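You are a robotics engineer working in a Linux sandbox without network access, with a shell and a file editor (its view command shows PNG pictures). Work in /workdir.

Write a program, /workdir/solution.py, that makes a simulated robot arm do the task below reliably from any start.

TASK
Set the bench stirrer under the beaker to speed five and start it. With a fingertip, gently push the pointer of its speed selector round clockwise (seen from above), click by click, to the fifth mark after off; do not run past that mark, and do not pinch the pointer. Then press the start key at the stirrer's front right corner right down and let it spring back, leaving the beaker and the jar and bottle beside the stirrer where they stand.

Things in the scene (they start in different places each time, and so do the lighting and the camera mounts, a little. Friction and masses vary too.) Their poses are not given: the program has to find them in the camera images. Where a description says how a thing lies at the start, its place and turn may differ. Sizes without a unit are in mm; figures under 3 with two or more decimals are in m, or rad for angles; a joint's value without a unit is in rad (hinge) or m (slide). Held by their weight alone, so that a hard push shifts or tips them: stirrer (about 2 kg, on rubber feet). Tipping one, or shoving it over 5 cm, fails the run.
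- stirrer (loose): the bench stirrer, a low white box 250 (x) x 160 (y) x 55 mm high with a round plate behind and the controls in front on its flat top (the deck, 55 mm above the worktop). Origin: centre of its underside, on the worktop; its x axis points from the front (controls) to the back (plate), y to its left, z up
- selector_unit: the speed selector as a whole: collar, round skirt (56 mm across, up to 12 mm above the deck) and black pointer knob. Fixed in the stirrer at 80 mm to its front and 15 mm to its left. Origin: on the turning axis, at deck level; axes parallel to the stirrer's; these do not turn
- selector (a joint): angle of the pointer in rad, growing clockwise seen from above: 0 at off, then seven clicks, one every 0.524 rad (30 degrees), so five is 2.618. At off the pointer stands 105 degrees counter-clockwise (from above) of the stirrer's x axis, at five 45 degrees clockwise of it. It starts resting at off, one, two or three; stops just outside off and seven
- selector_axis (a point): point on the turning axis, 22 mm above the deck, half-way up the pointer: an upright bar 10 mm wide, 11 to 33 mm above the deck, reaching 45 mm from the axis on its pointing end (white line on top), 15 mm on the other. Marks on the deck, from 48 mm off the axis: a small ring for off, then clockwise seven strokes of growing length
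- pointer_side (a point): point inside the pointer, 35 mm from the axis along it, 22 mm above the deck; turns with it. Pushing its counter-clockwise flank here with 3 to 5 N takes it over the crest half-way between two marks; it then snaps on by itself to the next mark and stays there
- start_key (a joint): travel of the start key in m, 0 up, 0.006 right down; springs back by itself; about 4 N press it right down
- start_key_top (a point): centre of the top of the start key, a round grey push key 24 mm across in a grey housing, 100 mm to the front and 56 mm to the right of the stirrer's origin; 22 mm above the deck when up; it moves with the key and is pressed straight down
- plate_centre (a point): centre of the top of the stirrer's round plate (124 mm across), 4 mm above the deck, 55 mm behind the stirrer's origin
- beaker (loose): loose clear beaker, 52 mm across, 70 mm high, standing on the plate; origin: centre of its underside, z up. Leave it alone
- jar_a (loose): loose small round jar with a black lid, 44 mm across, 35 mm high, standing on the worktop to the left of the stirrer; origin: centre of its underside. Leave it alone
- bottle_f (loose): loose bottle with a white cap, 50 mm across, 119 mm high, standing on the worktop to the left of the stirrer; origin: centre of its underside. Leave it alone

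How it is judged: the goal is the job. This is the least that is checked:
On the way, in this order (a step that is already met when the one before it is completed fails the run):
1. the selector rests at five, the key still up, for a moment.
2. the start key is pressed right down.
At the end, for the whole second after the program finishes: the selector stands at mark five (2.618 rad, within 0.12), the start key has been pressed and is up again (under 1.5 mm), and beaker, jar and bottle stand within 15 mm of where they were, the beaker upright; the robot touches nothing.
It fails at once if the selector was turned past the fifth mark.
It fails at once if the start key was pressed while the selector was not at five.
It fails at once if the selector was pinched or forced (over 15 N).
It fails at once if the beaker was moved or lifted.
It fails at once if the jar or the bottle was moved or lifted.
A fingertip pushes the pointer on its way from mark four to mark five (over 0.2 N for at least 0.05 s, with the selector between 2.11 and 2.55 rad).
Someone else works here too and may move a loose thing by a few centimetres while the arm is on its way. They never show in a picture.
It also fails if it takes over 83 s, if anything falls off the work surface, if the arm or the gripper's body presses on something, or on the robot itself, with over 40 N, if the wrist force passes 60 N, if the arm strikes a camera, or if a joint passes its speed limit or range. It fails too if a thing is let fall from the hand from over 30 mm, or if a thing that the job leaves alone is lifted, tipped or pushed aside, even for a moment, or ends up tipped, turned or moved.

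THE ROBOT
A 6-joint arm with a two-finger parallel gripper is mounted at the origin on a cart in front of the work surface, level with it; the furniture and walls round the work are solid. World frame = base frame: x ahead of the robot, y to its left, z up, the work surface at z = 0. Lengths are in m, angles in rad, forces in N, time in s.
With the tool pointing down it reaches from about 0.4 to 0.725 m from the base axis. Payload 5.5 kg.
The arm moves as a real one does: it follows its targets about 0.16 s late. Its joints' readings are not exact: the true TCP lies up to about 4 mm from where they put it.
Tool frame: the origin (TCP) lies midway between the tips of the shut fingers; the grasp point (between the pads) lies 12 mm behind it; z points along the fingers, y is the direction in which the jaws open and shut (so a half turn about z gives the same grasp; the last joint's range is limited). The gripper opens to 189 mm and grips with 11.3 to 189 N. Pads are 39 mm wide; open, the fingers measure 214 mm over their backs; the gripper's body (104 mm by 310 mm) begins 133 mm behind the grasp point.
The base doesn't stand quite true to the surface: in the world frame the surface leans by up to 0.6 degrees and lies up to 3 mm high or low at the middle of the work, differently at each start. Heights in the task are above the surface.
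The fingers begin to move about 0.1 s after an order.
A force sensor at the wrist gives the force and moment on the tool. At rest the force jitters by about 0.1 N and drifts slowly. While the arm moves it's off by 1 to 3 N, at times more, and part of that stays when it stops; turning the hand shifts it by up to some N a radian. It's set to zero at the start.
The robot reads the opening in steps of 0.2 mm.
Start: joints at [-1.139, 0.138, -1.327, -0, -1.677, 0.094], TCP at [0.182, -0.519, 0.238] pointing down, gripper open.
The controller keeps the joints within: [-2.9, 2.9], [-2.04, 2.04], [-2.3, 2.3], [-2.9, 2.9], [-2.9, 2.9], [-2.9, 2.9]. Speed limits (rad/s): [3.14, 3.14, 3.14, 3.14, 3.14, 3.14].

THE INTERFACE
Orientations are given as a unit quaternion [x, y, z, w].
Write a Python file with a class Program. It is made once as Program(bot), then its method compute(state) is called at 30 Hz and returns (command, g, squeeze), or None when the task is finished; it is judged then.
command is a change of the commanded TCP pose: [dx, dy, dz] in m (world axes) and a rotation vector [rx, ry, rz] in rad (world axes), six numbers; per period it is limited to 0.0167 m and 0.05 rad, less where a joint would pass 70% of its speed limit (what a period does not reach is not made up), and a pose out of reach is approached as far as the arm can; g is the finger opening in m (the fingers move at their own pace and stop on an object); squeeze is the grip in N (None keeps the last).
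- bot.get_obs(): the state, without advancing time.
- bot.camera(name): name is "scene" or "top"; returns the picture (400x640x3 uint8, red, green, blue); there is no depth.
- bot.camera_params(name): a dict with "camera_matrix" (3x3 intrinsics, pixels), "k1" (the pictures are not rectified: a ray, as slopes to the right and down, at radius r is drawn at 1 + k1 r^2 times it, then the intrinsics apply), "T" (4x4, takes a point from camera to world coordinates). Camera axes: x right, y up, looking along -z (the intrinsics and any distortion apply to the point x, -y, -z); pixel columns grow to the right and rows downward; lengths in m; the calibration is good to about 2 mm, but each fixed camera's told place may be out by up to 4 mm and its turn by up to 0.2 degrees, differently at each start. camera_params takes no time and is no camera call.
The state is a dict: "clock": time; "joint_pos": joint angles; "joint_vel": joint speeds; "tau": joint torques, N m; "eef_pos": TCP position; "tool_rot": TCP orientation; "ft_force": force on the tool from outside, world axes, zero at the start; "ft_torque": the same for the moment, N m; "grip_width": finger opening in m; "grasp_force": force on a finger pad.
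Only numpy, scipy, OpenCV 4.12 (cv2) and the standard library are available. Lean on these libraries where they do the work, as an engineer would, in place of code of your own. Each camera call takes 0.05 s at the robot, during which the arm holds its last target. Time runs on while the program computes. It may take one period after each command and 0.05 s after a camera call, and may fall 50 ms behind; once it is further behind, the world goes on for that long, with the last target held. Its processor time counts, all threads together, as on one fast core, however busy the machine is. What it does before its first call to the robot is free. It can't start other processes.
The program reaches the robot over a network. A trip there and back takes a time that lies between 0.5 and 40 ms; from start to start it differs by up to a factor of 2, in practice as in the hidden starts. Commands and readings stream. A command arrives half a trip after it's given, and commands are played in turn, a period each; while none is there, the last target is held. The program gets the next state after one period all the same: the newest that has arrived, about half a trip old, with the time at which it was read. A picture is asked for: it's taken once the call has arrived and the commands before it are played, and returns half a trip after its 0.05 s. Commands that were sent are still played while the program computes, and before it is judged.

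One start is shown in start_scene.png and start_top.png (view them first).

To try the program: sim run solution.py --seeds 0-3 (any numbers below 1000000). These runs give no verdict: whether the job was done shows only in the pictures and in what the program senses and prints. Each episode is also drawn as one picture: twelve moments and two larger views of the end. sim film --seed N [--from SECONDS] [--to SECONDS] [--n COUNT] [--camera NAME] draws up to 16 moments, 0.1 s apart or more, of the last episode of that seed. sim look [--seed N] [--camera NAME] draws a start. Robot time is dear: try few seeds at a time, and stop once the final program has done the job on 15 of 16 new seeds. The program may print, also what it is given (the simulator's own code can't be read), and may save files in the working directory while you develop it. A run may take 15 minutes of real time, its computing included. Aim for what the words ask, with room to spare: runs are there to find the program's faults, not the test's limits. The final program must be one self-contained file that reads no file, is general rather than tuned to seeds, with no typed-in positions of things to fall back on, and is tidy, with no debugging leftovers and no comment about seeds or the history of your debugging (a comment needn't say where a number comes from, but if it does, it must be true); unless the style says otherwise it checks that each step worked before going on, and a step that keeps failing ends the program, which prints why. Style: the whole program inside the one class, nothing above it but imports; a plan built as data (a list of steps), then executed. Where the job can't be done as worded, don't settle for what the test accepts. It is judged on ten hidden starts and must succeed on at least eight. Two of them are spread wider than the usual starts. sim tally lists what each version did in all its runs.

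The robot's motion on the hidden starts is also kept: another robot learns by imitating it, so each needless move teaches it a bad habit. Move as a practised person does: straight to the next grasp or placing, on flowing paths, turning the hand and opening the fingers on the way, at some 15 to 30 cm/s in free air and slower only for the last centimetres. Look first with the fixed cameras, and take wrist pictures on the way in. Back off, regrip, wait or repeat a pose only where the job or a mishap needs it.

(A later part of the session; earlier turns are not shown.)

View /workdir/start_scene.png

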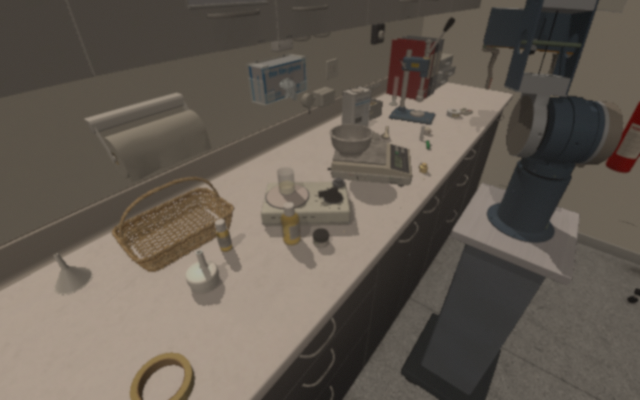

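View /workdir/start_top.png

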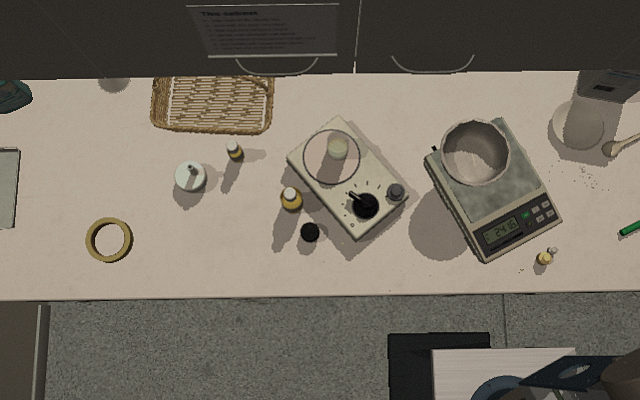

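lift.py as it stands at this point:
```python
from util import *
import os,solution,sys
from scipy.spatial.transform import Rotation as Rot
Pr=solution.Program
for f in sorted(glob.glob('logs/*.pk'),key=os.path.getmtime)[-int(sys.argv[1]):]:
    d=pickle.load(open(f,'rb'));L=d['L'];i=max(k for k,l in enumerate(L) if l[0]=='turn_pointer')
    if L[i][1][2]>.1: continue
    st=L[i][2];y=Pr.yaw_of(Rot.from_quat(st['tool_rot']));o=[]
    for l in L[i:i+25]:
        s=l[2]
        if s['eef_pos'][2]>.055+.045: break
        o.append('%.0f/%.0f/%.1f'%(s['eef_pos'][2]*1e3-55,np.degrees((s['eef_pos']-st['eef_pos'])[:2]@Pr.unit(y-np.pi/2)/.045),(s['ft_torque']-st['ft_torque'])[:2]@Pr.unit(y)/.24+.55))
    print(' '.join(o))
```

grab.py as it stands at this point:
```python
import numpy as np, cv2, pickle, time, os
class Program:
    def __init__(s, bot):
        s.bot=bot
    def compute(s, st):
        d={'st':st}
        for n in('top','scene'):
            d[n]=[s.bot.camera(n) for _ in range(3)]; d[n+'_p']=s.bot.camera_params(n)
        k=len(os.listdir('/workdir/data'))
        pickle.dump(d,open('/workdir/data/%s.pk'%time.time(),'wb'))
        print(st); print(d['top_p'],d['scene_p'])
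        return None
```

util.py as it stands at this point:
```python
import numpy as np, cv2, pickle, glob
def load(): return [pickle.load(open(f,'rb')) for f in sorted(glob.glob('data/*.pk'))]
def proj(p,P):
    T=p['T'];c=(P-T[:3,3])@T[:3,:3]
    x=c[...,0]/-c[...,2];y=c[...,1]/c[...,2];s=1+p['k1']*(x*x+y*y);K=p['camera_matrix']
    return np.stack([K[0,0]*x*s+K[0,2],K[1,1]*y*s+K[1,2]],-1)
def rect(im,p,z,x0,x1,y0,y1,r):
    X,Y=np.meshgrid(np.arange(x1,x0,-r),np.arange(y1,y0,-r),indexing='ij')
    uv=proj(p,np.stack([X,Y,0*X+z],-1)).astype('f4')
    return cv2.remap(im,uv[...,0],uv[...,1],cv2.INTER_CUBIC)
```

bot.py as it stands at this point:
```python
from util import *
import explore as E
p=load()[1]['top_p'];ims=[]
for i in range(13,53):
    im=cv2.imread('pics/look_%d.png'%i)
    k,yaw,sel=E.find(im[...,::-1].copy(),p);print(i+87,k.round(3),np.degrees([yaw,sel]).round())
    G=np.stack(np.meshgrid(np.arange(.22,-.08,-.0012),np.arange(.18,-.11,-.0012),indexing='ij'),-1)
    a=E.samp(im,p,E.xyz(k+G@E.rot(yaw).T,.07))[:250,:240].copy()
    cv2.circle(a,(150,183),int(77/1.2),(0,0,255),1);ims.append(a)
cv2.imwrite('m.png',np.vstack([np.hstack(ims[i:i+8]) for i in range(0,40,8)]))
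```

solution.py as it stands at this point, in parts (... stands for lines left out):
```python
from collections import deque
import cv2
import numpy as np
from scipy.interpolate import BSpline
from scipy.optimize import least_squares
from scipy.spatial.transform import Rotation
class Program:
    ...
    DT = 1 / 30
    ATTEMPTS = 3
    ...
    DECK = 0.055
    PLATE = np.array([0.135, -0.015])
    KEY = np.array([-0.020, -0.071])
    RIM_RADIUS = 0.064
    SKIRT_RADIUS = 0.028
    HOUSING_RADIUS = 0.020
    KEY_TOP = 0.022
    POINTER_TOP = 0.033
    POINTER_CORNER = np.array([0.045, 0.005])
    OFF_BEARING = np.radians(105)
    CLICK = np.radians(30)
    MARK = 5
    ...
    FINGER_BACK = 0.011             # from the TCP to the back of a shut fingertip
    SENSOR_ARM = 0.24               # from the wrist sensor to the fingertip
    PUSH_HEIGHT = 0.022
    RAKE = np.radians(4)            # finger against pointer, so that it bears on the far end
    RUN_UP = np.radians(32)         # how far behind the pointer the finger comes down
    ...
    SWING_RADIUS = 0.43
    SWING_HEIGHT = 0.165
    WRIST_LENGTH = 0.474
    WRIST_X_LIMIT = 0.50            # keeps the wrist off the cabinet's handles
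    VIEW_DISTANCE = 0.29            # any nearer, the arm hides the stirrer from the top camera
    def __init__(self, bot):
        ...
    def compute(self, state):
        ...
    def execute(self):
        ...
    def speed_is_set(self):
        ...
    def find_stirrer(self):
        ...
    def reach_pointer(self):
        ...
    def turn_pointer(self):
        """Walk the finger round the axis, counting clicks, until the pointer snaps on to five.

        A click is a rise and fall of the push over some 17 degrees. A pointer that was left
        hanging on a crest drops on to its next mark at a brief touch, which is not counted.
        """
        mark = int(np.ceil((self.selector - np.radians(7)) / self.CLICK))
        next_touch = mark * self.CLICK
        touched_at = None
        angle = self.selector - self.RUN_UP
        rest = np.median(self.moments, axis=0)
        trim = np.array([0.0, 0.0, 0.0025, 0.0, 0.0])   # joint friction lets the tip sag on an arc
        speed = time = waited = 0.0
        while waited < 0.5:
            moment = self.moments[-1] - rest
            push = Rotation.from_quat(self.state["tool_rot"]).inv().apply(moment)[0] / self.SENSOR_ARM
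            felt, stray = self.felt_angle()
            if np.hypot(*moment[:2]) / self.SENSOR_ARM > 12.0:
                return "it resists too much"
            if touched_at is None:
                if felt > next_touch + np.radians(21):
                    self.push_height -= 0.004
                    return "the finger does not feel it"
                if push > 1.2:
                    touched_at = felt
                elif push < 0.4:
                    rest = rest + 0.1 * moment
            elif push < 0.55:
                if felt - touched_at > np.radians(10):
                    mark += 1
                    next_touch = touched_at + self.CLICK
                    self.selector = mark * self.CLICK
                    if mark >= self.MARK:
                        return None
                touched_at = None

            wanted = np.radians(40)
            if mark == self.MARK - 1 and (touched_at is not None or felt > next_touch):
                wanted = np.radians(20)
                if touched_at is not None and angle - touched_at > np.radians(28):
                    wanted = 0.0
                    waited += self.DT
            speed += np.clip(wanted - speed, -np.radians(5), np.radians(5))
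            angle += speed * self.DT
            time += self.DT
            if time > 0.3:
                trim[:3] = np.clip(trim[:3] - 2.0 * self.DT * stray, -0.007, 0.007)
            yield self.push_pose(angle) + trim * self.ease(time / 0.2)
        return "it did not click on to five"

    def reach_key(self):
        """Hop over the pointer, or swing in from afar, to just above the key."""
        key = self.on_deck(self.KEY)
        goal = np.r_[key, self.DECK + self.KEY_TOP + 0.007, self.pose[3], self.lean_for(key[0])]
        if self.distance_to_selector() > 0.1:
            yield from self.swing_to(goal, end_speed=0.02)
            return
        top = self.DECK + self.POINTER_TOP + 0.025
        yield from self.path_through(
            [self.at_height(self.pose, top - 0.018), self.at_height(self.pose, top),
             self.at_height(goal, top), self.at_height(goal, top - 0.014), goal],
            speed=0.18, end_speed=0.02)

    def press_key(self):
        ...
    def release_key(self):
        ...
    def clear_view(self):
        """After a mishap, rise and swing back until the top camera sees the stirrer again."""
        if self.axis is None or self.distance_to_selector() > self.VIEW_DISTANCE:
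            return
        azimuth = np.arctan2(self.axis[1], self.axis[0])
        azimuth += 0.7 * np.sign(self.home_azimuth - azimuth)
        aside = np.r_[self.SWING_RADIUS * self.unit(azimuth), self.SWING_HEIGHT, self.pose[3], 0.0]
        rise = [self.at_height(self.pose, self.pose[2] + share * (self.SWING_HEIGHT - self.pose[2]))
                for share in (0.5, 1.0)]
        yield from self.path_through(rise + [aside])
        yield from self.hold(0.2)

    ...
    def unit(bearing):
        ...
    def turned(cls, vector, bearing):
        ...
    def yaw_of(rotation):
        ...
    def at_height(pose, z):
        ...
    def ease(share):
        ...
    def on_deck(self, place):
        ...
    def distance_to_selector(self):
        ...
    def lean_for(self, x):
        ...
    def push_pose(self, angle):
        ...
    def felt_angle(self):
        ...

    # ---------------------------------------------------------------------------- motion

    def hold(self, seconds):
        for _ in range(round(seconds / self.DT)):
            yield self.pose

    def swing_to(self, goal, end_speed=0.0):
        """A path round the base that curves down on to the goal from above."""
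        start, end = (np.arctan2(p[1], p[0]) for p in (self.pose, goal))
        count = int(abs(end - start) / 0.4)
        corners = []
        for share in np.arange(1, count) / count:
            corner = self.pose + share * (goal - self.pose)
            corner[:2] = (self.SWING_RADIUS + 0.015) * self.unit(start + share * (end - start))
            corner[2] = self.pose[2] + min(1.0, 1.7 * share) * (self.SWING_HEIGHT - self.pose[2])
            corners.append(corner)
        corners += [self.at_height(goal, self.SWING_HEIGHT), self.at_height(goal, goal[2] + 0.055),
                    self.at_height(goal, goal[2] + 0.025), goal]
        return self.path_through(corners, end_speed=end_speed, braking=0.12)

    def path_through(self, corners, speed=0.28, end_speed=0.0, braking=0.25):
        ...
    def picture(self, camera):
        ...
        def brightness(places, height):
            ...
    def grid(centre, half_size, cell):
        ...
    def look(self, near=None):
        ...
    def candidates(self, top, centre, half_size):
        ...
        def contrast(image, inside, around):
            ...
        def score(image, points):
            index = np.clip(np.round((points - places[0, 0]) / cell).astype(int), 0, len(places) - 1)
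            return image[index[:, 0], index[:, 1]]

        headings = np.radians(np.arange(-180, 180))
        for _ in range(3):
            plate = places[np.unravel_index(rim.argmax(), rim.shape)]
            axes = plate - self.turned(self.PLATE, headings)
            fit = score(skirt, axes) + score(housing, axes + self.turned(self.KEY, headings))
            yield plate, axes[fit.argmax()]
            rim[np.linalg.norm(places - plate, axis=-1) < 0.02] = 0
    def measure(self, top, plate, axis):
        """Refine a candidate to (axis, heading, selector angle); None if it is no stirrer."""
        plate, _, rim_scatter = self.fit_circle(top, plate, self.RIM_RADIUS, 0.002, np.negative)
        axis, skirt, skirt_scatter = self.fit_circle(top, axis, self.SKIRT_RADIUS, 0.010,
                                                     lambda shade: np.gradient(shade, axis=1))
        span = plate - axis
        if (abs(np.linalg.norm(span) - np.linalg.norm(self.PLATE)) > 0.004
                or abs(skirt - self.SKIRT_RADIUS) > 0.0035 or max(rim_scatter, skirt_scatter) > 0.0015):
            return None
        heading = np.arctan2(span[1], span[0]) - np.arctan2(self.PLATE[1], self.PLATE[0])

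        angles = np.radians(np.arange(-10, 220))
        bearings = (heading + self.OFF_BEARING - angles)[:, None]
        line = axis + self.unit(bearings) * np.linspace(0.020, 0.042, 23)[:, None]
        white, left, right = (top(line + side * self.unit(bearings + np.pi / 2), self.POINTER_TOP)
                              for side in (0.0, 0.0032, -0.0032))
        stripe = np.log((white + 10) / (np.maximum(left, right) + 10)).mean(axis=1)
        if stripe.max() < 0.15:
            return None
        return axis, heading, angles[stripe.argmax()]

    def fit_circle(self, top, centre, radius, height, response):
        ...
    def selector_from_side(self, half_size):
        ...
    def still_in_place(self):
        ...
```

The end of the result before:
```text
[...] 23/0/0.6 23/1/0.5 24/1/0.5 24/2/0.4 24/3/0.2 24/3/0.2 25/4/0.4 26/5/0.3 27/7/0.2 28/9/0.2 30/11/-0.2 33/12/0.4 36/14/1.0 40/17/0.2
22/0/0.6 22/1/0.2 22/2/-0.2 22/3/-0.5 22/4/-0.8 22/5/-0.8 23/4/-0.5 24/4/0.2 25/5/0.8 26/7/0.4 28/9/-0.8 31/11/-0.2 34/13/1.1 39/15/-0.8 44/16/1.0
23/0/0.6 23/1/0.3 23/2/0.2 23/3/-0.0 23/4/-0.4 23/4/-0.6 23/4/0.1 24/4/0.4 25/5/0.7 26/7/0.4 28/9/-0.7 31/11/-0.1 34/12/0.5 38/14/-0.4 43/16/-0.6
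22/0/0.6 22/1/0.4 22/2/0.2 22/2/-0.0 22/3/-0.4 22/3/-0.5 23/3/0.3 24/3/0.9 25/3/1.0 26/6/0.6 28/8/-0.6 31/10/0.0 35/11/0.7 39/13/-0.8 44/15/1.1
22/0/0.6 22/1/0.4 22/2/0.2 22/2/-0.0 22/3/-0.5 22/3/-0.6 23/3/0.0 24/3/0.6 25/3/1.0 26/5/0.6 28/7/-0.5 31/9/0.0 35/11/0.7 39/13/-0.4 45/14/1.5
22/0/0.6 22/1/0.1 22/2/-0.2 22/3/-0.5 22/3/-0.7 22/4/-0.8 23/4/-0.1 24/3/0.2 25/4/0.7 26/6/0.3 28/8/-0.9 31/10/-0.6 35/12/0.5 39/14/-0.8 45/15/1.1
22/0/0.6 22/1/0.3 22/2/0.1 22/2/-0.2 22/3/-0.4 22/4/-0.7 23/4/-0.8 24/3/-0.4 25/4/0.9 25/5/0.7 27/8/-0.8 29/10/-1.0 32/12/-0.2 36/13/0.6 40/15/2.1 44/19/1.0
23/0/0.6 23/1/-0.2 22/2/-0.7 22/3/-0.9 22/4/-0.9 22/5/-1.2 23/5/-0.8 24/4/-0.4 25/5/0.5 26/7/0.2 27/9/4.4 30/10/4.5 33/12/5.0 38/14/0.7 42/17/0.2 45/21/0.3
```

```bash
cd /workdir; python3 - <<'E'
s=open('solution.py').read()
s=s.replace("""                    if mark >= self.MARK:
                        return None
""","""                    if mark == self.MARK:
                        for _ in range(3):              # follow through, well over the crest
                            angle += speed * self.DT
                            yield self.push_pose(angle) + trim
                        return None
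""")
s=s.replace("""            [self.at_height(self.pose, top - 0.018), self.at_height(self.pose, top),
             self.at_height(goal, top), self.at_height(goal, top - 0.014), goal],
""","""            self.lift_off(top) + [self.at_height(goal, top), self.at_height(goal, top - 0.014), goal],
""")
s=s.replace("""        rise = [self.at_height(self.pose, self.pose[2] + share * (self.SWING_HEIGHT - self.pose[2]))
                for share in (0.5, 1.0)]
        yield from self.path_through(rise + [aside])
""","""        yield from self.path_through(self.lift_off(self.SWING_HEIGHT) + [aside])
""")
s=s.replace("""    def swing_to(self""","""    def lift_off(self, z):
        \"\"\"Path corners that rise to height z, drawing the finger back from what it pushed.\"\"\"
        back = self.pose + np.r_[self.turned([0.0, 0.010], self.pose[3]), 0.0, 0.0, 0.0]
        return [self.at_height(back, (self.pose[2] + z) / 2), self.at_height(back, z)]

    def swing_to(self""")
open('solution.py','w').write(s)
E
cat solution.py devtail.py > dev.py; sim run dev.py --seeds 104,119,127,129 | grep -v -e '^     [a-z_]* t=' -e printed; python3 plot.py 4; python3 lift.py 4
```

View /workdir/m.png

```text
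seed 104: ran (13.79 s, 0.07 s of it while the program computed)
  peaks (forces smoothed over 0.04 s; joint_speed as a share of its limit): {'wrist_N': 15.34, 'joint_speed': 0.21}
      look True t=0.00 [0.437  0.3586] [ 0.3 32. ]
      look True t=2.88 [0.437  0.3587] [ 0.2 32. ]
      scene 1.00 (12, 12) [0.408 0.375 0.152]
    The stirrer is set to five and started.
seed 119: ran (14.52 s, 0.09 s of it while the program computed)
  peaks (forces smoothed over 0.04 s; joint_speed as a share of its limit): {'wrist_N': 12.61, 'joint_speed': 0.22}
      look True t=0.00 [0.5095 0.4198] [-20.3  21. ]
      look True t=3.12 [0.5096 0.4198] [-20.3  21. ]
      scene 0.98 (12, 12) [0.482 0.442 0.15 ]
    The stirrer is set to five and started.
seed 127: ran (14.16 s, 0.07 s of it while the program computed)
  peaks (forces smoothed over 0.04 s; joint_speed as a share of its limit): {'wrist_N': 13.44, 'joint_speed': 0.22}
      look True t=0.00 [0.3734 0.2994] [38.2 41. ]
      look True t=2.69 [0.3731 0.2996] [38.1 42. ]
      scene 0.97 (12, 12) [0.337 0.303 0.153]
    The stirrer is set to five and started.
seed 129: ran (13.74 s, 0.09 s of it while the program computed)
  peaks (forces smoothed over 0.04 s; joint_speed as a share of its limit): {'wrist_N': 14.81, 'joint_speed': 0.23}
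      look True t=0.00 [0.4623 0.2928] [37.6 31. ]
      look True t=2.73 [0.4623 0.2929] [37.5 31. ]
      scene 1.00 (12, 12) [0.414 0.286 0.151]
    The stirrer is set to five and started.
seed 104 drawn, picture: /workdir/pics/film_37_104.png
seed 119 drawn, picture: /workdir/pics/film_37_119.png
seed 127 drawn, picture: /workdir/pics/film_37_127.png
seed 129 drawn, picture: /workdir/pics/film_37_129.png
4 run
logs/0.4623_0.2929.pk snaps [18.4, 20.3, 21.2, 17.6] last 138.8 cmd 144.0 z -2.0 0.3 xy 4.0 F 3.9 key bottom err 0.7
logs/0.4370_0.3587.pk snaps [26.0, 24.1, 21.2, 14.9] last 136.3 cmd 140.3 z -1.8 1.6 xy 3.3 F 3.7 key bottom err -1.4
logs/0.3731_0.2996.pk snaps [18.0, 22.6, 22.7] last 144.7 cmd 151.0 z -1.9 2.1 xy 4.5 F 4.1 key bottom err -3.0
logs/0.5096_0.4198.pk snaps [25.7, 27.6, 24.6, 19.3] last 140.7 cmd 144.7 z -2.0 1.3 xy 3.3 F 5.9 key bottom err -1.3
22/0/0.6 22/1/0.5 22/1/0.4 22/2/0.2 22/3/0.2 22/3/0.2 22/4/0.4 23/4/-0.2 24/5/-0.1 26/4/0.0 28/4/0.2 32/3/0.5 36/3/0.9 40/3/2.1 44/5/2.0
22/0/0.6 22/1/0.4 22/2/0.4 22/2/0.3 22/3/-0.1 22/3/-0.1 23/3/0.2 23/3/1.0 23/4/-0.0 25/4/-0.5 28/3/-0.0 32/2/1.0 35/2/2.0 39/3/2.0 43/4/-0.2
24/0/0.6 24/1/0.5 24/2/0.5 24/3/0.3 24/4/0.2 24/4/0.7 24/4/1.0 24/5/1.0 25/6/0.3 26/7/-0.2 28/7/0.3 32/6/1.1 36/6/1.6 40/6/2.4 44/9/0.4
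22/0/0.6 22/1/0.5 22/2/0.5 22/2/0.4 22/3/0.3 22/3/-0.2 23/3/0.3 23/3/0.8 23/4/0.3 24/4/-0.7 27/3/-0.2 32/2/0.7 36/1/1.7 40/1/2.8 43/4/2.1
```

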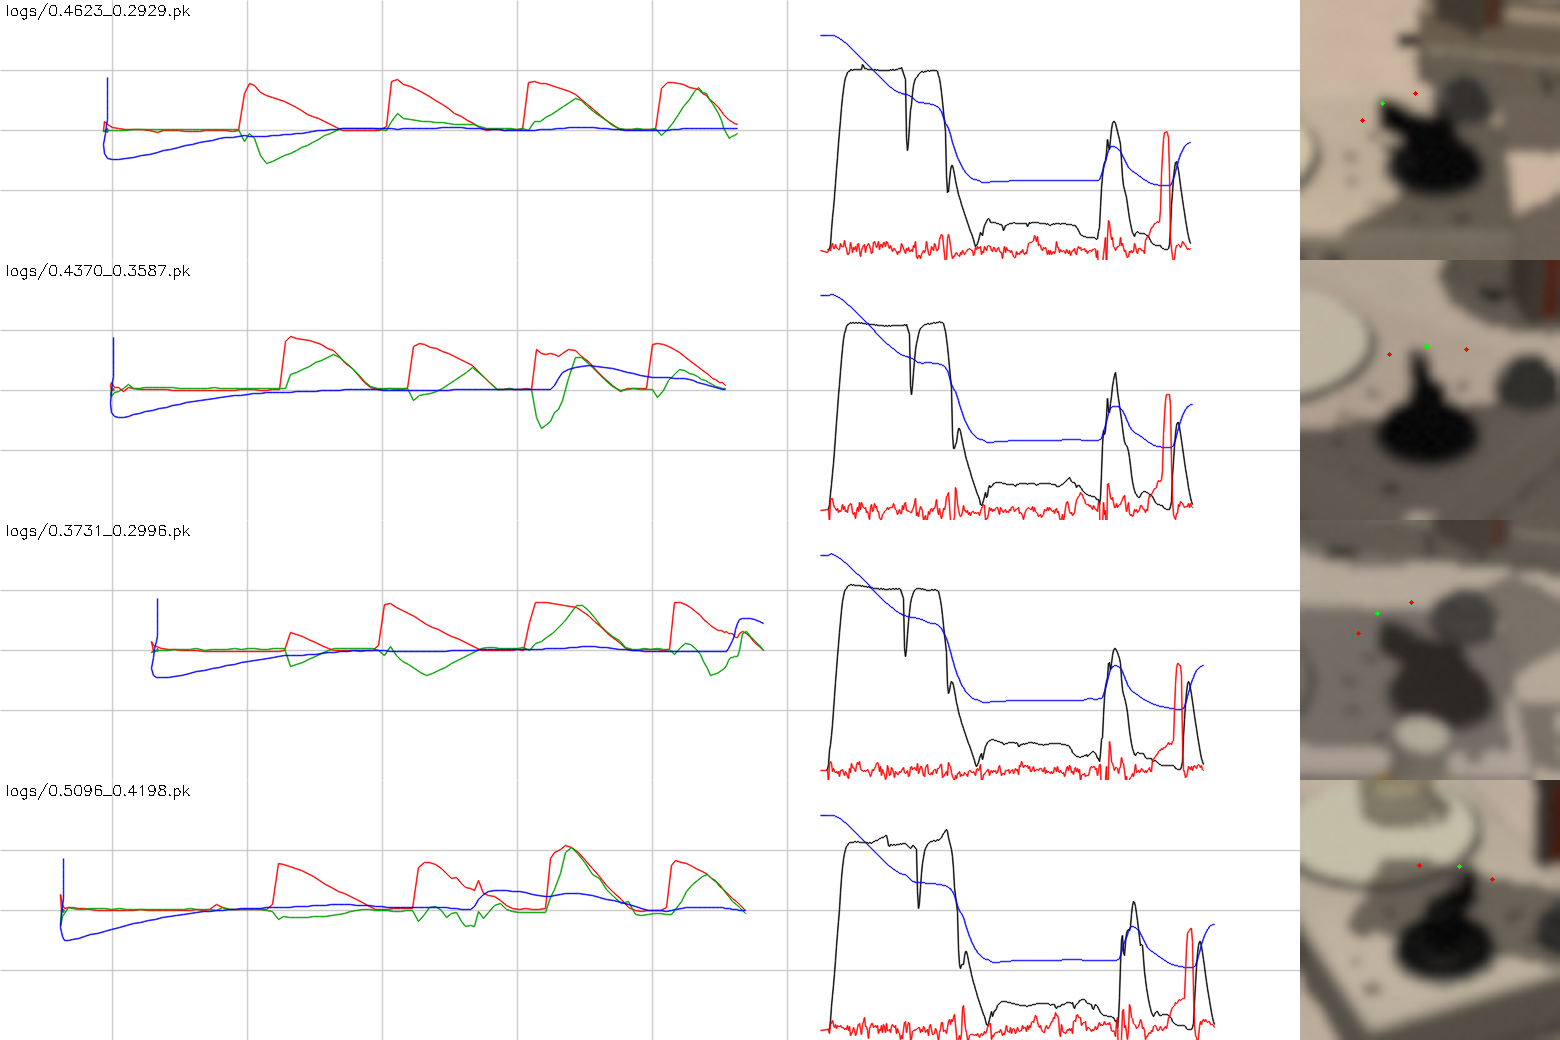

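```bash
cd /workdir; python3 - <<'E'
s=open('solution.py').read()
s=s.replace("""        touched_at = None
        angle = self.selector""","""        shortest_click = np.radians(13 if next_touch - self.selector > self.CLICK / 2 else 10)
        touched_at = None
        angle = self.selector""")
s=s.replace("if felt - touched_at > np.radians(10):","if felt - touched_at > shortest_click:")
s=s.replace("""                        return None
                touched_at = None
""","""                        return None
                touched_at = None
                shortest_click = np.radians(10)
""")
open('solution.py','w').write(s)
E
sed -n 60,250p solution.py; sim run solution.py --seeds 2000-2015 > final.txt; cat final.txt | grep -v printed
```

```text
            {"name": "press the start key", "do": self.press_key},
            {"name": "let the key go", "do": self.release_key},
        ]
        self.steps = self.execute()
        self.state = None
        self.pose = None
        self.rotation = None
        self.home_azimuth = None
        self.forces = deque(maxlen=6)
        self.moments = deque(maxlen=6)
        self.axis = None
        self.heading = None
        self.selector = None
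        self.scene_patch = None
        self.push_height = self.PUSH_HEIGHT

    # ------------------------------------------------------------------ running the plan

    def compute(self, state):
        self.state = state
        tool = Rotation.from_quat(state["tool_rot"])
        self.forces.append(state["ft_force"])
        self.moments.append(state["ft_torque"])
        if self.pose is None:
            self.pose = np.r_[state["eef_pos"], self.yaw_of(tool), 0.0]
            self.rotation = tool
            self.home_azimuth = np.arctan2(self.pose[1], self.pose[0])
        pose = next(self.steps, None)
        if pose is None:
            return None
        rotation = Rotation.from_euler("xzy", [np.pi, pose[3], -pose[4]])
        command = np.r_[pose[:3] - self.pose[:3], (rotation * self.rotation.inv()).as_rotvec()]
        self.pose, self.rotation = pose, rotation
        return command, 0.0, 20.0

    def execute(self):
        for attempt in range(self.ATTEMPTS):
            for step in self.plan:
                if "unless" in step and step["unless"]():
                    continue
                problem = yield from step["do"]()
                if problem:
                    print(f"Could not {step['name']}: {problem}.")
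                    break
            else:
                print("The stirrer is set to five and started.")
                return
            yield from self.clear_view()
        print(f"Giving up after {self.ATTEMPTS} attempts.")

    def speed_is_set(self):
        return abs(self.selector - self.MARK * self.CLICK) < 0.1

    # ------------------------------------------------------------------------- the steps

    def find_stirrer(self):
        if not self.look():
            yield from self.hold(0.3)
            return "the top camera does not show it"
        if self.selector > self.MARK * self.CLICK + 0.1:
            return "its pointer already stands past five"

    def reach_pointer(self):
        """Swing over and come down behind the pointer, watching that the stirrer stays put."""
        goal = self.push_pose(self.selector - self.RUN_UP)
        path = self.swing_to(goal)
        look_again = self.distance_to_selector() > self.VIEW_DISTANCE + 0.1
        glanced = False
        rest = None
        for i in range(len(path)):
            yield path[i]
            above_goal = self.pose[2] - goal[2]
            if look_again and self.distance_to_selector() < self.VIEW_DISTANCE:
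                look_again = False
                if self.look(near=self.axis):
                    shift = self.push_pose(self.selector - self.RUN_UP) - goal
                    path += np.outer(self.ease((np.arange(len(path)) - i) * self.DT / 0.9), shift)
                    goal += shift
            elif not glanced and above_goal < 0.055:
                glanced = True
                if self.state["grip_width"] > 0.003:
                    return "the fingers have not shut"
                if not self.still_in_place():
                    return "the stirrer has been moved"
            elif above_goal < 0.025:
                rest = np.median(self.forces, axis=0) if rest is None else rest
                if self.forces[-1][2] - rest[2] > 5.0:
                    self.push_height += 0.004
                    return "the finger landed on something"

    def turn_pointer(self):
        """Walk the finger round the axis, counting clicks, until the pointer snaps on to five.

        A click is a rise and fall of the push over some 17 degrees. A pointer that was left
        hanging on a crest drops on to its next mark at a brief touch, which is not counted.
        """
        mark = int(np.ceil((self.selector - np.radians(7)) / self.CLICK))
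        next_touch = mark * self.CLICK
        shortest_click = np.radians(13 if next_touch - self.selector > self.CLICK / 2 else 10)
        touched_at = None
        angle = self.selector - self.RUN_UP
        rest = np.median(self.moments, axis=0)
        trim = np.array([0.0, 0.0, 0.0025, 0.0, 0.0])   # joint friction lets the tip sag on an arc
        speed = time = waited = 0.0
        while waited < 0.5:
            moment = self.moments[-1] - rest
            push = Rotation.from_quat(self.state["tool_rot"]).inv().apply(moment)[0] / self.SENSOR_ARM
            felt, stray = self.felt_angle()
            if np.hypot(*moment[:2]) / self.SENSOR_ARM > 12.0:
                return "it resists too much"
            if touched_at is None:
                if felt > next_touch + np.radians(21):
                    self.push_height -= 0.004
                    return "the finger does not feel it"
                if push > 1.2:
                    touched_at = felt
                elif push < 0.4:
                    rest = rest + 0.1 * moment
            elif push < 0.55:
                if felt - touched_at > shortest_click:
                    mark += 1
                    next_touch = touched_at + self.CLICK
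                    self.selector = mark * self.CLICK
                    if mark == self.MARK:
                        for _ in range(3):              # follow through, well over the crest
                            angle += speed * self.DT
                            yield self.push_pose(angle) + trim
                        return None
                touched_at = None
                shortest_click = np.radians(10)

            wanted = np.radians(40)
            if mark == self.MARK - 1 and (touched_at is not None or felt > next_touch):
                wanted = np.radians(20)
                if touched_at is not None and angle - touched_at > np.radians(28):
                    wanted = 0.0
                    waited += self.DT
            speed += np.clip(wanted - speed, -np.radians(5), np.radians(5))
            angle += speed * self.DT
            time += self.DT
            if time > 0.3:
                trim[:3] = np.clip(trim[:3] - 2.0 * self.DT * stray, -0.007, 0.007)
            yield self.push_pose(angle) + trim * self.ease(time / 0.2)
        return "it did not click on to five"

    def reach_key(self):
        """Hop over the pointer, or swing in from afar, to just above the key."""
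        key = self.on_deck(self.KEY)
        goal = np.r_[key, self.DECK + self.KEY_TOP + 0.007, self.pose[3], self.lean_for(key[0])]
        if self.distance_to_selector() > 0.1:
            yield from self.swing_to(goal, end_speed=0.02)
            return
        top = self.DECK + self.POINTER_TOP + 0.025
        yield from self.path_through(
            self.lift_off(top) + [self.at_height(goal, top), self.at_height(goal, top - 0.014), goal],
            speed=0.18, end_speed=0.02)

    def press_key(self):
        """Press until the key's soft spring gives way to its hard end stop."""
        rest = np.median(self.forces, axis=0)[2]
        touched_at = self.state["eef_pos"][2]
        while self.pose[2] > self.DECK + self.KEY_TOP - 0.022:
            force = self.forces[-1][2] - rest
            height = self.state["eef_pos"][2]
            if force < 1.0:
                touched_at = height
            elif force > 7.0:
                return None if touched_at - height > 0.0035 else "it does not give way"
            speed = 0.02 if force < 1.0 else 0.006
            yield self.at_height(self.pose, self.pose[2] - speed * self.DT)
        return "the finger did not meet it"

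    def release_key(self):
        pressed = self.forces[-1][2]
        yield from self.path_through([self.at_height(self.pose, self.pose[2] + 0.05)], speed=0.15)
        yield from self.hold(0.2)
        if pressed - np.median(self.forces, axis=0)[2] < 4.0:
            return "the finger is not free"

    def clear_view(self):
        """After a mishap, rise and swing back until the top camera sees the stirrer again."""
        if self.axis is None or self.distance_to_selector() > self.VIEW_DISTANCE:
            return
        azimuth = np.arctan2(self.axis[1], self.axis[0])
        azimuth += 0.7 * np.sign(self.home_azimuth - azimuth)
        aside = np.r_[self.SWING_RADIUS * self.unit(azimuth), self.SWING_HEIGHT, self.pose[3], 0.0]
        yield from self.path_through(self.lift_off(self.SWING_HEIGHT) + [aside])
        yield from self.hold(0.2)

    # -------------------------------------------------------------------------- geometry

seed 2000: ran (2.57 s, 0.16 s of it while the program computed)
  peaks (forces smoothed over 0.04 s; joint_speed as a share of its limit): {'wrist_N': 0.59, 'joint_speed': 0.0}
    Could not find the stirrer: the top camera does not show it.
    Could not find the stirrer: the top camera does not show it.
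    Could not find the stirrer: the top camera does not show it.
    Giving up after 3 attempts.
seed 2001: ran (12.81 s, 0.12 s of it while the program computed)
  peaks (forces smoothed over 0.04 s; joint_speed as a share of its limit): {'wrist_N': 14.98, 'joint_speed': 0.21}
    The stirrer is set to five and started.
seed 2002: ran (13.08 s, 0.14 s of it while the program computed)
  peaks (forces smoothed over 0.04 s; joint_speed as a share of its limit): {'wrist_N': 14.19, 'joint_speed': 0.21}
    The stirrer is set to five and started.
seed 2003: ran (13.69 s, 0.14 s of it while the program computed)
  peaks (forces smoothed over 0.04 s; joint_speed as a share of its limit): {'wrist_N': 14.73, 'joint_speed': 0.21}
    The stirrer is set to five and started.
seed 2004: ran (12.12 s, 0.11 s of it while the program computed)
  peaks (forces smoothed over 0.04 s; joint_speed as a share of its limit): {'wrist_N': 15.07, 'joint_speed': 0.2}
    The stirrer is set to five and started.
seed 2005: ran (12.47 s, 0.12 s of it while the program computed)
  peaks (forces smoothed over 0.04 s; joint_speed as a share of its limit): {'wrist_N': 14.19, 'joint_speed': 0.21}
    The stirrer is set to five and started.
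seed 2006: ran (13.41 s, 0.12 s of it while the program computed)
  peaks (forces smoothed over 0.04 s; joint_speed as a share of its limit): {'wrist_N': 14.72, 'joint_speed': 0.21}
    The stirrer is set to five and started.
seed 2007: ran (13.89 s, 0.12 s of it while the program computed)
  peaks (forces smoothed over 0.04 s; joint_speed as a share of its limit): {'wrist_N': 14.87, 'joint_speed': 0.21}
    The stirrer is set to five and started.
seed 2008: ran (14.04 s, 0.09 s of it while the program computed)
  peaks (forces smoothed over 0.04 s; joint_speed as a share of its limit): {'wrist_N': 13.02, 'joint_speed': 0.22}
    The stirrer is set to five and started.
seed 2009: ran (13.83 s, 0.05 s of it while the program computed)
  peaks (forces smoothed over 0.04 s; joint_speed as a share of its limit): {'wrist_N': 14.99, 'joint_speed': 0.21}
    The stirrer is set to five and started.
seed 2010: ran (14.26 s, 0.11 s of it while the program computed)
  peaks (forces smoothed over 0.04 s; joint_speed as a share of its limit): {'wrist_N': 15.28, 'joint_speed': 0.21}
    The stirrer is set to five and started.
seed 2011: ran (12.32 s, 0.1 s of it while the program computed)
  peaks (forces smoothed over 0.04 s; joint_speed as a share of its limit): {'wrist_N': 14.72, 'joint_speed': 0.21}
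    The stirrer is set to five and started.
seed 2012: ran (14.12 s, 0.1 s of it while the program computed)
  peaks (forces smoothed over 0.04 s; joint_speed as a share of its limit): {'wrist_N': 12.96, 'joint_speed': 0.22}
    The stirrer is set to five and started.
seed 2013: ran (11.98 s, 0.05 s of it while the program computed)
  peaks (forces smoothed over 0.04 s; joint_speed as a share of its limit): {'wrist_N': 15.34, 'joint_speed': 0.2}
    The stirrer is set to five and started.
seed 2014: ran (12.27 s)
  peaks (forces smoothed over 0.04 s; joint_speed as a share of its limit): {'wrist_N': 13.99, 'joint_speed': 0.21}
    The stirrer is set to five and started.
seed 2015: ran (13.25 s, 0.07 s of it while the program computed)
  peaks (forces smoothed over 0.04 s; joint_speed as a share of its limit): {'wrist_N': 14.66, 'joint_speed': 0.22}
    The stirrer is set to five and started.
seed 2000 drawn, picture: /workdir/pics/film_53_2000.png
seed 2001 drawn, picture: /workdir/pics/film_53_2001.png
seed 2002 drawn, picture: /workdir/pics/film_53_2002.png
seed 2003 drawn, picture: /workdir/pics/film_53_2003.png
seed 2004 drawn, picture: /workdir/pics/film_53_2004.png
seed 2005 drawn, picture: /workdir/pics/film_53_2005.png
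seed 2006 drawn, picture: /workdir/pics/film_53_2006.png
seed 2007 drawn, picture: /workdir/pics/film_53_2007.png
seed 2008 drawn, picture: /workdir/pics/film_53_2008.png
seed 2009 drawn, picture: /workdir/pics/film_53_2009.png
seed 2010 drawn, picture: /workdir/pics/film_53_2010.png
seed 2011 drawn, picture: /workdir/pics/film_53_2011.png
seed 2012 drawn, picture: /workdir/pics/film_53_2012.png
seed 2013 drawn, picture: /workdir/pics/film_53_2013.png
seed 2014 drawn, picture: /workdir/pics/film_53_2014.png
seed 2015 drawn, picture: /workdir/pics/film_53_2015.png
16 run
```

```bash
cd /workdir; sim run grab.py --seeds 2000 >/dev/null; cat > dbg.py <<'E'
from util import *
import solution
class B:
    def __init__(s,d): s.d=d
    def camera(s,n): return s.d[n][0]
    def camera_params(s,n): return s.d[n+'_p']
class P(solution.Program):
    def fit_circle(s,*a):
        r=super().fit_circle(*a);print(a[1],r);return r
d=load()[-1];p=P(B(d));print(p.look())
cv2.imwrite('m.png',rect(d['top'][0],d['top_p'],.055,.25,.7,.12,.57,.0005)[...,::-1])
E
python3 dbg.py
```

View /workdir/m.png

```text
[0.56838568 0.40162164] (array([0.56964919, 0.40199261]), np.float64(0.06397381470120592), np.float64(0.0002868076672280964))
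[0.52717942 0.53105133] (array([0.5290736 , 0.53149554]), np.float64(0.023051674237235833), np.float64(0.00048309791071144656))
[0.57338568 0.06412164] (array([0.57760316, 0.06063591]), np.float64(0.06716984160223984), np.float64(0.0007969214752459379))
[0.43976088 0.08850223] (array([0.44047075, 0.08528405]), np.float64(0.02541333026814345), np.float64(0.00307073337372168))
[ 0.03838568 -0.00837836] (array([ 0.02992664, -0.00999474]), np.float64(0.0661873725329094), np.float64(0.003546506787363061))
[ 0.10765118 -0.12522137] (array([ 0.10994592, -0.12531762]), np.float64(0.03018103166760479), np.float64(0.0027171652224712126))
False
```

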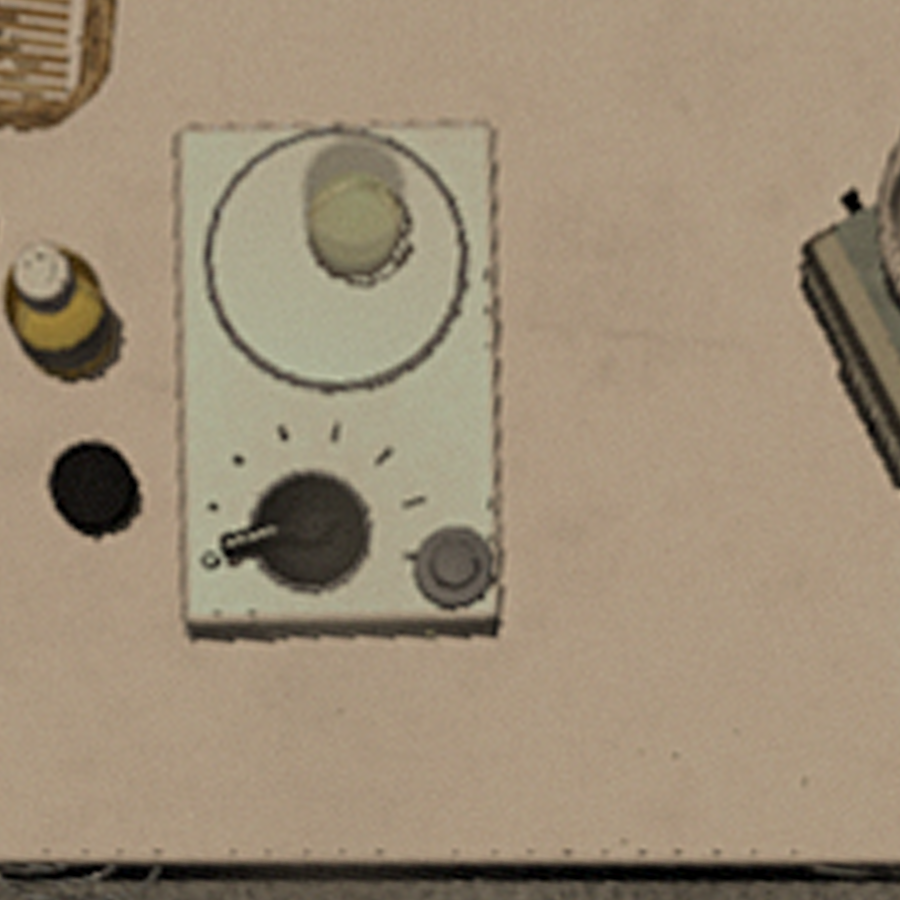

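```bash
cd /workdir; python3 - <<'E'
s=open('solution.py').read()
s=s.replace("""            yield plate, axes[fit.argmax()]
""","""            for _ in range(4):
                axis = axes[fit.argmax()]
                yield plate, axis
                fit[np.linalg.norm(axes - axis, axis=1) < 0.02] = -np.inf
""")
s=s.replace("for attempt in range(self.ATTEMPTS)","for _ in range(self.ATTEMPTS)")
open('solution.py','w').write(s)
E
mkdir -p looks; for s in $(seq 3000 3249); do f=$(sim look --seed $s --camera top | awk '{print $2}'); cp $f looks/$s.png; done
cat > off2.py <<'E'
from util import *
import solution,itertools
class B:
    def __init__(s,d): s.d=d
    def camera(s,n): return s.d[n][0]
    def camera_params(s,n): return s.d[n+'_p']
src=open('solution.py').read().replace("        if stripe.max() < 0.15:","        self.sm=stripe.max();self.s2=stripe[abs(angles-angles[stripe.argmax()])>.25].max()\n        if stripe.max() < 0.15:").replace("        span = plate - axis\n","        span = plate - axis;self.sm=self.s2=-9;self.q=[np.linalg.norm(span)*1e3-135.8,skirt*1e3-28,rim_scatter*1e3,skirt_scatter*1e3]\n")
ns={};exec(src,ns)
D=load();N=list(range(len(D)))
for f in sorted(glob.glob('looks/*.png'))+['pics/look_%d.png'%i for i in range(13,53)]: D.append(dict(D[1],top=[cv2.imread(f)[...,::-1].copy()]));N.append(f)
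R=[];FP=[]
for n,d in zip(N,D):
    p=ns['Program'](B(d));top=p.picture('top');ok=[]
    for k,(pl,ax) in enumerate(p.candidates(top,np.array([.49,.39]),.45)):
        r=p.measure(top,pl,ax)
        if r: ok.append(k);R.append([*p.q,p.sm,p.s2,np.degrees(r[1]),np.degrees(r[2])])
        elif p.sm>-9: FP.append(p.sm)
        if k==0:q0=p.q+[p.sm]
    if ok!=[0]: print(n,ok,np.round(q0,2))
R=np.array(R);np.set_printoptions(suppress=True)
print(len(D),len(R));print('span skirt rimsc skirtsc stripe second heading sel');print(np.percentile(R,[0,1,5,50,95,99,100],axis=0).round(2));print('rejected by stripe only',np.sort(FP)[-5:])
print(np.unique(R[:,-1].round(),return_counts=True))
E
python3 off2.py
```

```text
14 [1] [ 0.21 -3.86  0.3   0.91 -9.  ]
looks/3201.png [1] [ 3.45 -3.74  0.4   1.47 -9.  ]
305 305
span skirt rimsc skirtsc stripe second heading sel
[[ -2.53  -2.3    0.13   0.21   0.25  -0.02 -32.07  -1.  ]
 [ -2.43  -2.11   0.17   0.24   0.29  -0.01 -28.23   0.  ]
 [ -1.91  -1.94   0.18   0.28   0.42  -0.   -20.06   1.2 ]
 [  0.26  -1.31   0.24   0.39   0.72   0.02   6.35  61.  ]
 [  2.35   0.86   0.33   0.69   1.08   0.06  34.19  91.  ]
 [  3.15   1.29   0.36   0.78   1.29   0.08  40.89  92.  ]
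 [  3.89   1.46   0.4    1.     1.85   0.12  47.9   92.  ]]
rejected by stripe only [0.01716837 0.01752956 0.02653917 0.02660711 0.05299835]
(array([-1.,  0.,  1.,  2.,  3., 12., 13., 14., 15., 16., 17., 19., 20.,
       21., 30., 31., 32., 33., 34., 41., 43., 44., 46., 47., 48., 49.,
       50., 51., 59., 60., 61., 62., 63., 73., 74., 75., 76., 77., 78.,
       79., 80., 89., 90., 91., 92.]), array([ 1,  5, 10, 11,  6,  1,  2,  2,  1,  2,  4,  1,  1,  3,  7, 26, 25,
       14,  2,  1,  2,  2,  1,  1,  3,  2,  2,  1,  1, 11, 35, 24,  6,  3,
        2,  1,  6,  3,  1,  1,  1,  2, 19, 40, 10]))
```

```bash
cd /workdir; sed -i 's/np.linalg.norm(self.PLATE)) > 0.004/np.linalg.norm(self.PLATE)) > 0.005/' solution.py; sim run solution.py --seeds 2000,5000-5015 > final.txt; grep -v -e printed -e drawn final.txt | paste - - - | sed 's/peaks.*limit)://'; sim tally | tail -4
python3 - <<'E'
import cv2,numpy as np,re
fs=re.findall(r'picture: (\S+)',open('final.txt').read());ims=[]
for f in fs:
    a=cv2.imread(f)[675:,600:];a=cv2.resize(a[150:300,210:390],None,fx=2.6,fy=2.6,interpolation=cv2.INTER_CUBIC);a=(255*(a/255)**.7).astype('u1');cv2.putText(a,f[-8:-4],(5,25),0,.9,(0,255,255),2);ims.append(a)
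ims+=[ims[0]*0]*3
cv2.imwrite('m.png',np.vstack([np.hstack(ims[i:i+4]) for i in range(0,20,4)]))
E
```

View /workdir/m.png

```text
seed 2000: ran (14.47 s, 0.1 s of it while the program computed)	   {'wrist_N': 15.18, 'joint_speed': 0.22}	    The stirrer is set to five and started.
seed 5000: ran (13.49 s, 0.11 s of it while the program computed)	   {'wrist_N': 14.23, 'joint_speed': 0.21}	    The stirrer is set to five and started.
seed 5001: ran (14.19 s, 0.11 s of it while the program computed)	   {'wrist_N': 15.68, 'joint_speed': 0.23}	    The stirrer is set to five and started.
seed 5002: ran (14.32 s, 0.1 s of it while the program computed)	   {'wrist_N': 16.04, 'joint_speed': 0.22}	    The stirrer is set to five and started.
seed 5003: ran (14.37 s, 0.1 s of it while the program computed)	   {'wrist_N': 14.74, 'joint_speed': 0.21}	    The stirrer is set to five and started.
seed 5004: ran (13.77 s, 0.05 s of it while the program computed)	   {'wrist_N': 14.04, 'joint_speed': 0.22}	    The stirrer is set to five and started.
seed 5005: ran (12.47 s, 0.09 s of it while the program computed)	   {'wrist_N': 13.44, 'joint_speed': 0.21}	    The stirrer is set to five and started.
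seed 5006: ran (13.06 s, 0.07 s of it while the program computed)	   {'wrist_N': 14.11, 'joint_speed': 0.21}	    The stirrer is set to five and started.
seed 5007: ran (13.46 s, 0.05 s of it while the program computed)	   {'wrist_N': 13.95, 'joint_speed': 0.22}	    The stirrer is set to five and started.
seed 5008: ran (13.54 s)	   {'wrist_N': 13.36, 'joint_speed': 0.22}	    The stirrer is set to five and started.
seed 5009: ran (13.97 s, 0.1 s of it while the program computed)	   {'wrist_N': 16.27, 'joint_speed': 0.21}	    The stirrer is set to five and started.
seed 5010: ran (14.08 s, 0.05 s of it while the program computed)	   {'wrist_N': 16.04, 'joint_speed': 0.22}	    The stirrer is set to five and started.
seed 5011: ran (12.44 s)	   {'wrist_N': 13.93, 'joint_speed': 0.21}	    The stirrer is set to five and started.
seed 5012: ran (13.74 s, 0.05 s of it while the program computed)	   {'wrist_N': 14.75, 'joint_speed': 0.22}	    The stirrer is set to five and started.
seed 5013: ran (12.13 s)	   {'wrist_N': 15.77, 'joint_speed': 0.21}	    The stirrer is set to five and started.
seed 5014: ran (14.31 s, 0.09 s of it while the program computed)	   {'wrist_N': 15.61, 'joint_speed': 0.21}	    The stirrer is set to five and started.
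seed 5015: ran (13.74 s, 0.05 s of it while the program computed)	   {'wrist_N': 13.51, 'joint_speed': 0.21}	    The stirrer is set to five and started.
17 run		
version 6, fault.py: 2 runs, on seeds 108,114; peak wrist force 14 N, highest fall 0 mm, largest shift of a thing to be left alone 0 mm
version 7, dev.py: 4 runs, on seeds 104,119,127,129; peak wrist force 15 N, highest fall 0 mm, largest shift of a thing to be left alone 0 mm
version 8, solution.py: 16 runs, on seeds 2000-2015; peak wrist force 15 N, highest fall 0 mm, largest shift of a thing to be left alone 0 mm
version 9, solution.py as it stands: 17 runs, on seeds 2000,5000-5015; peak wrist force 16 N, highest fall 0 mm, largest shift of a thing to be left alone 0 mm
```

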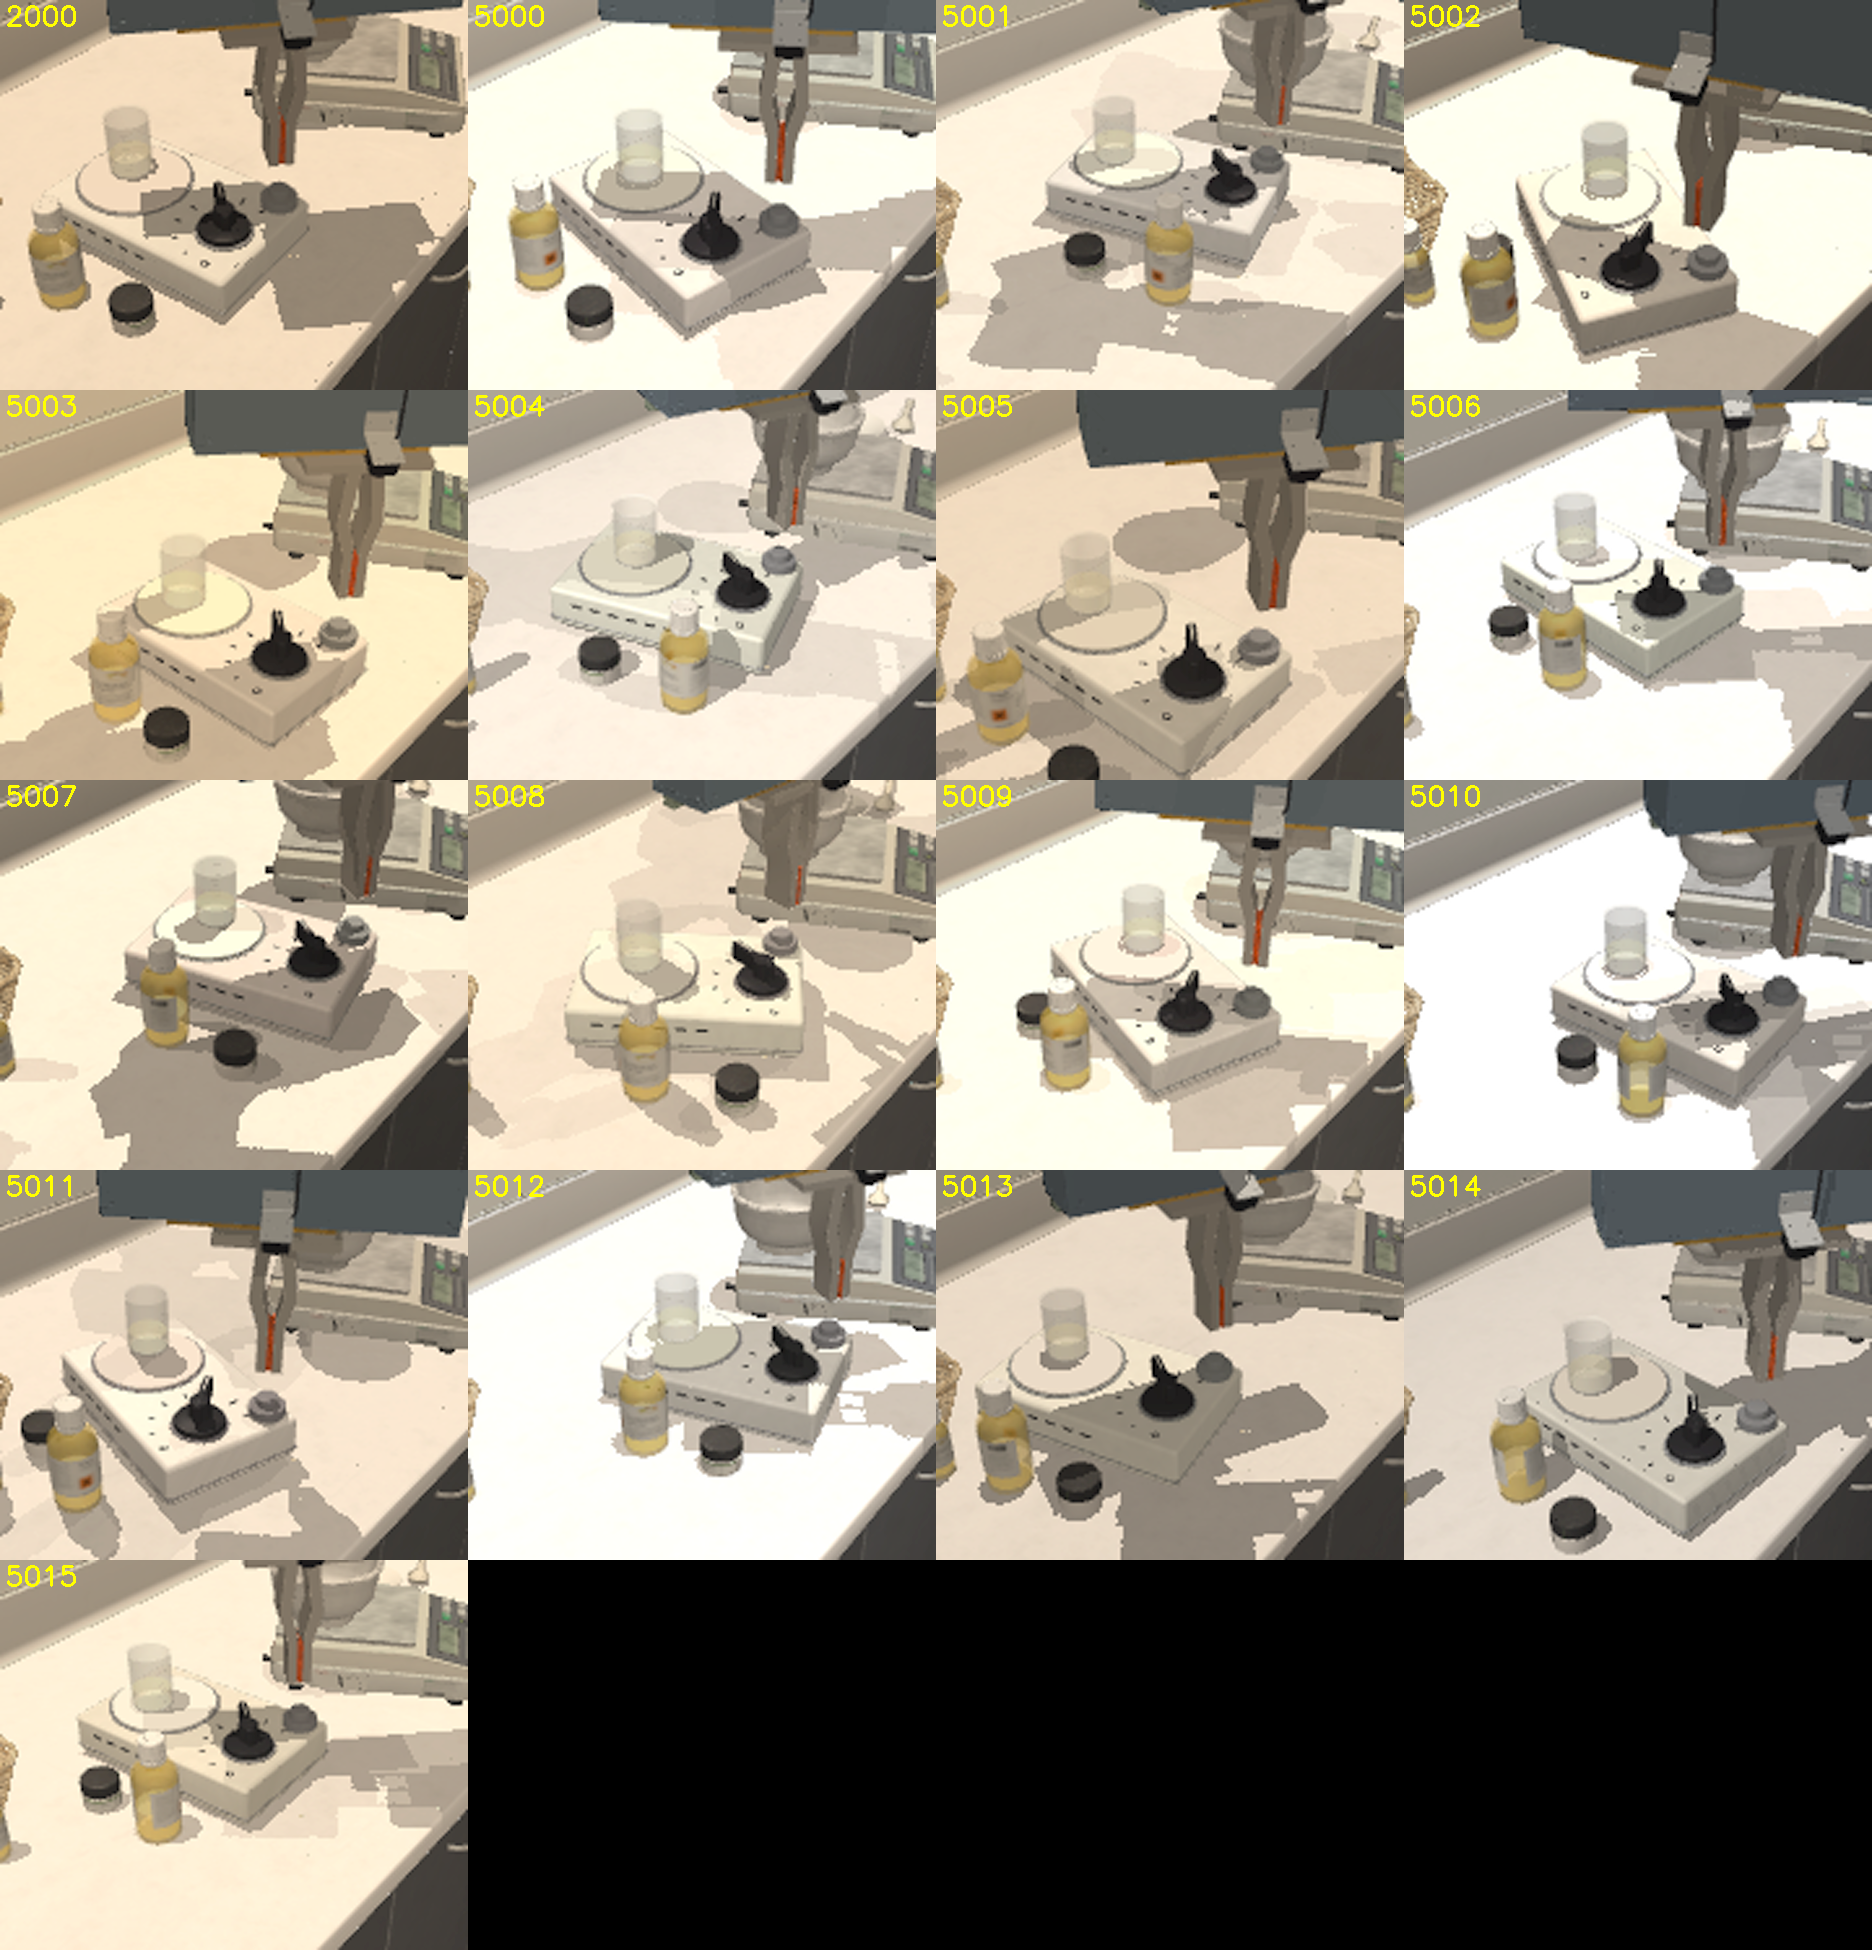

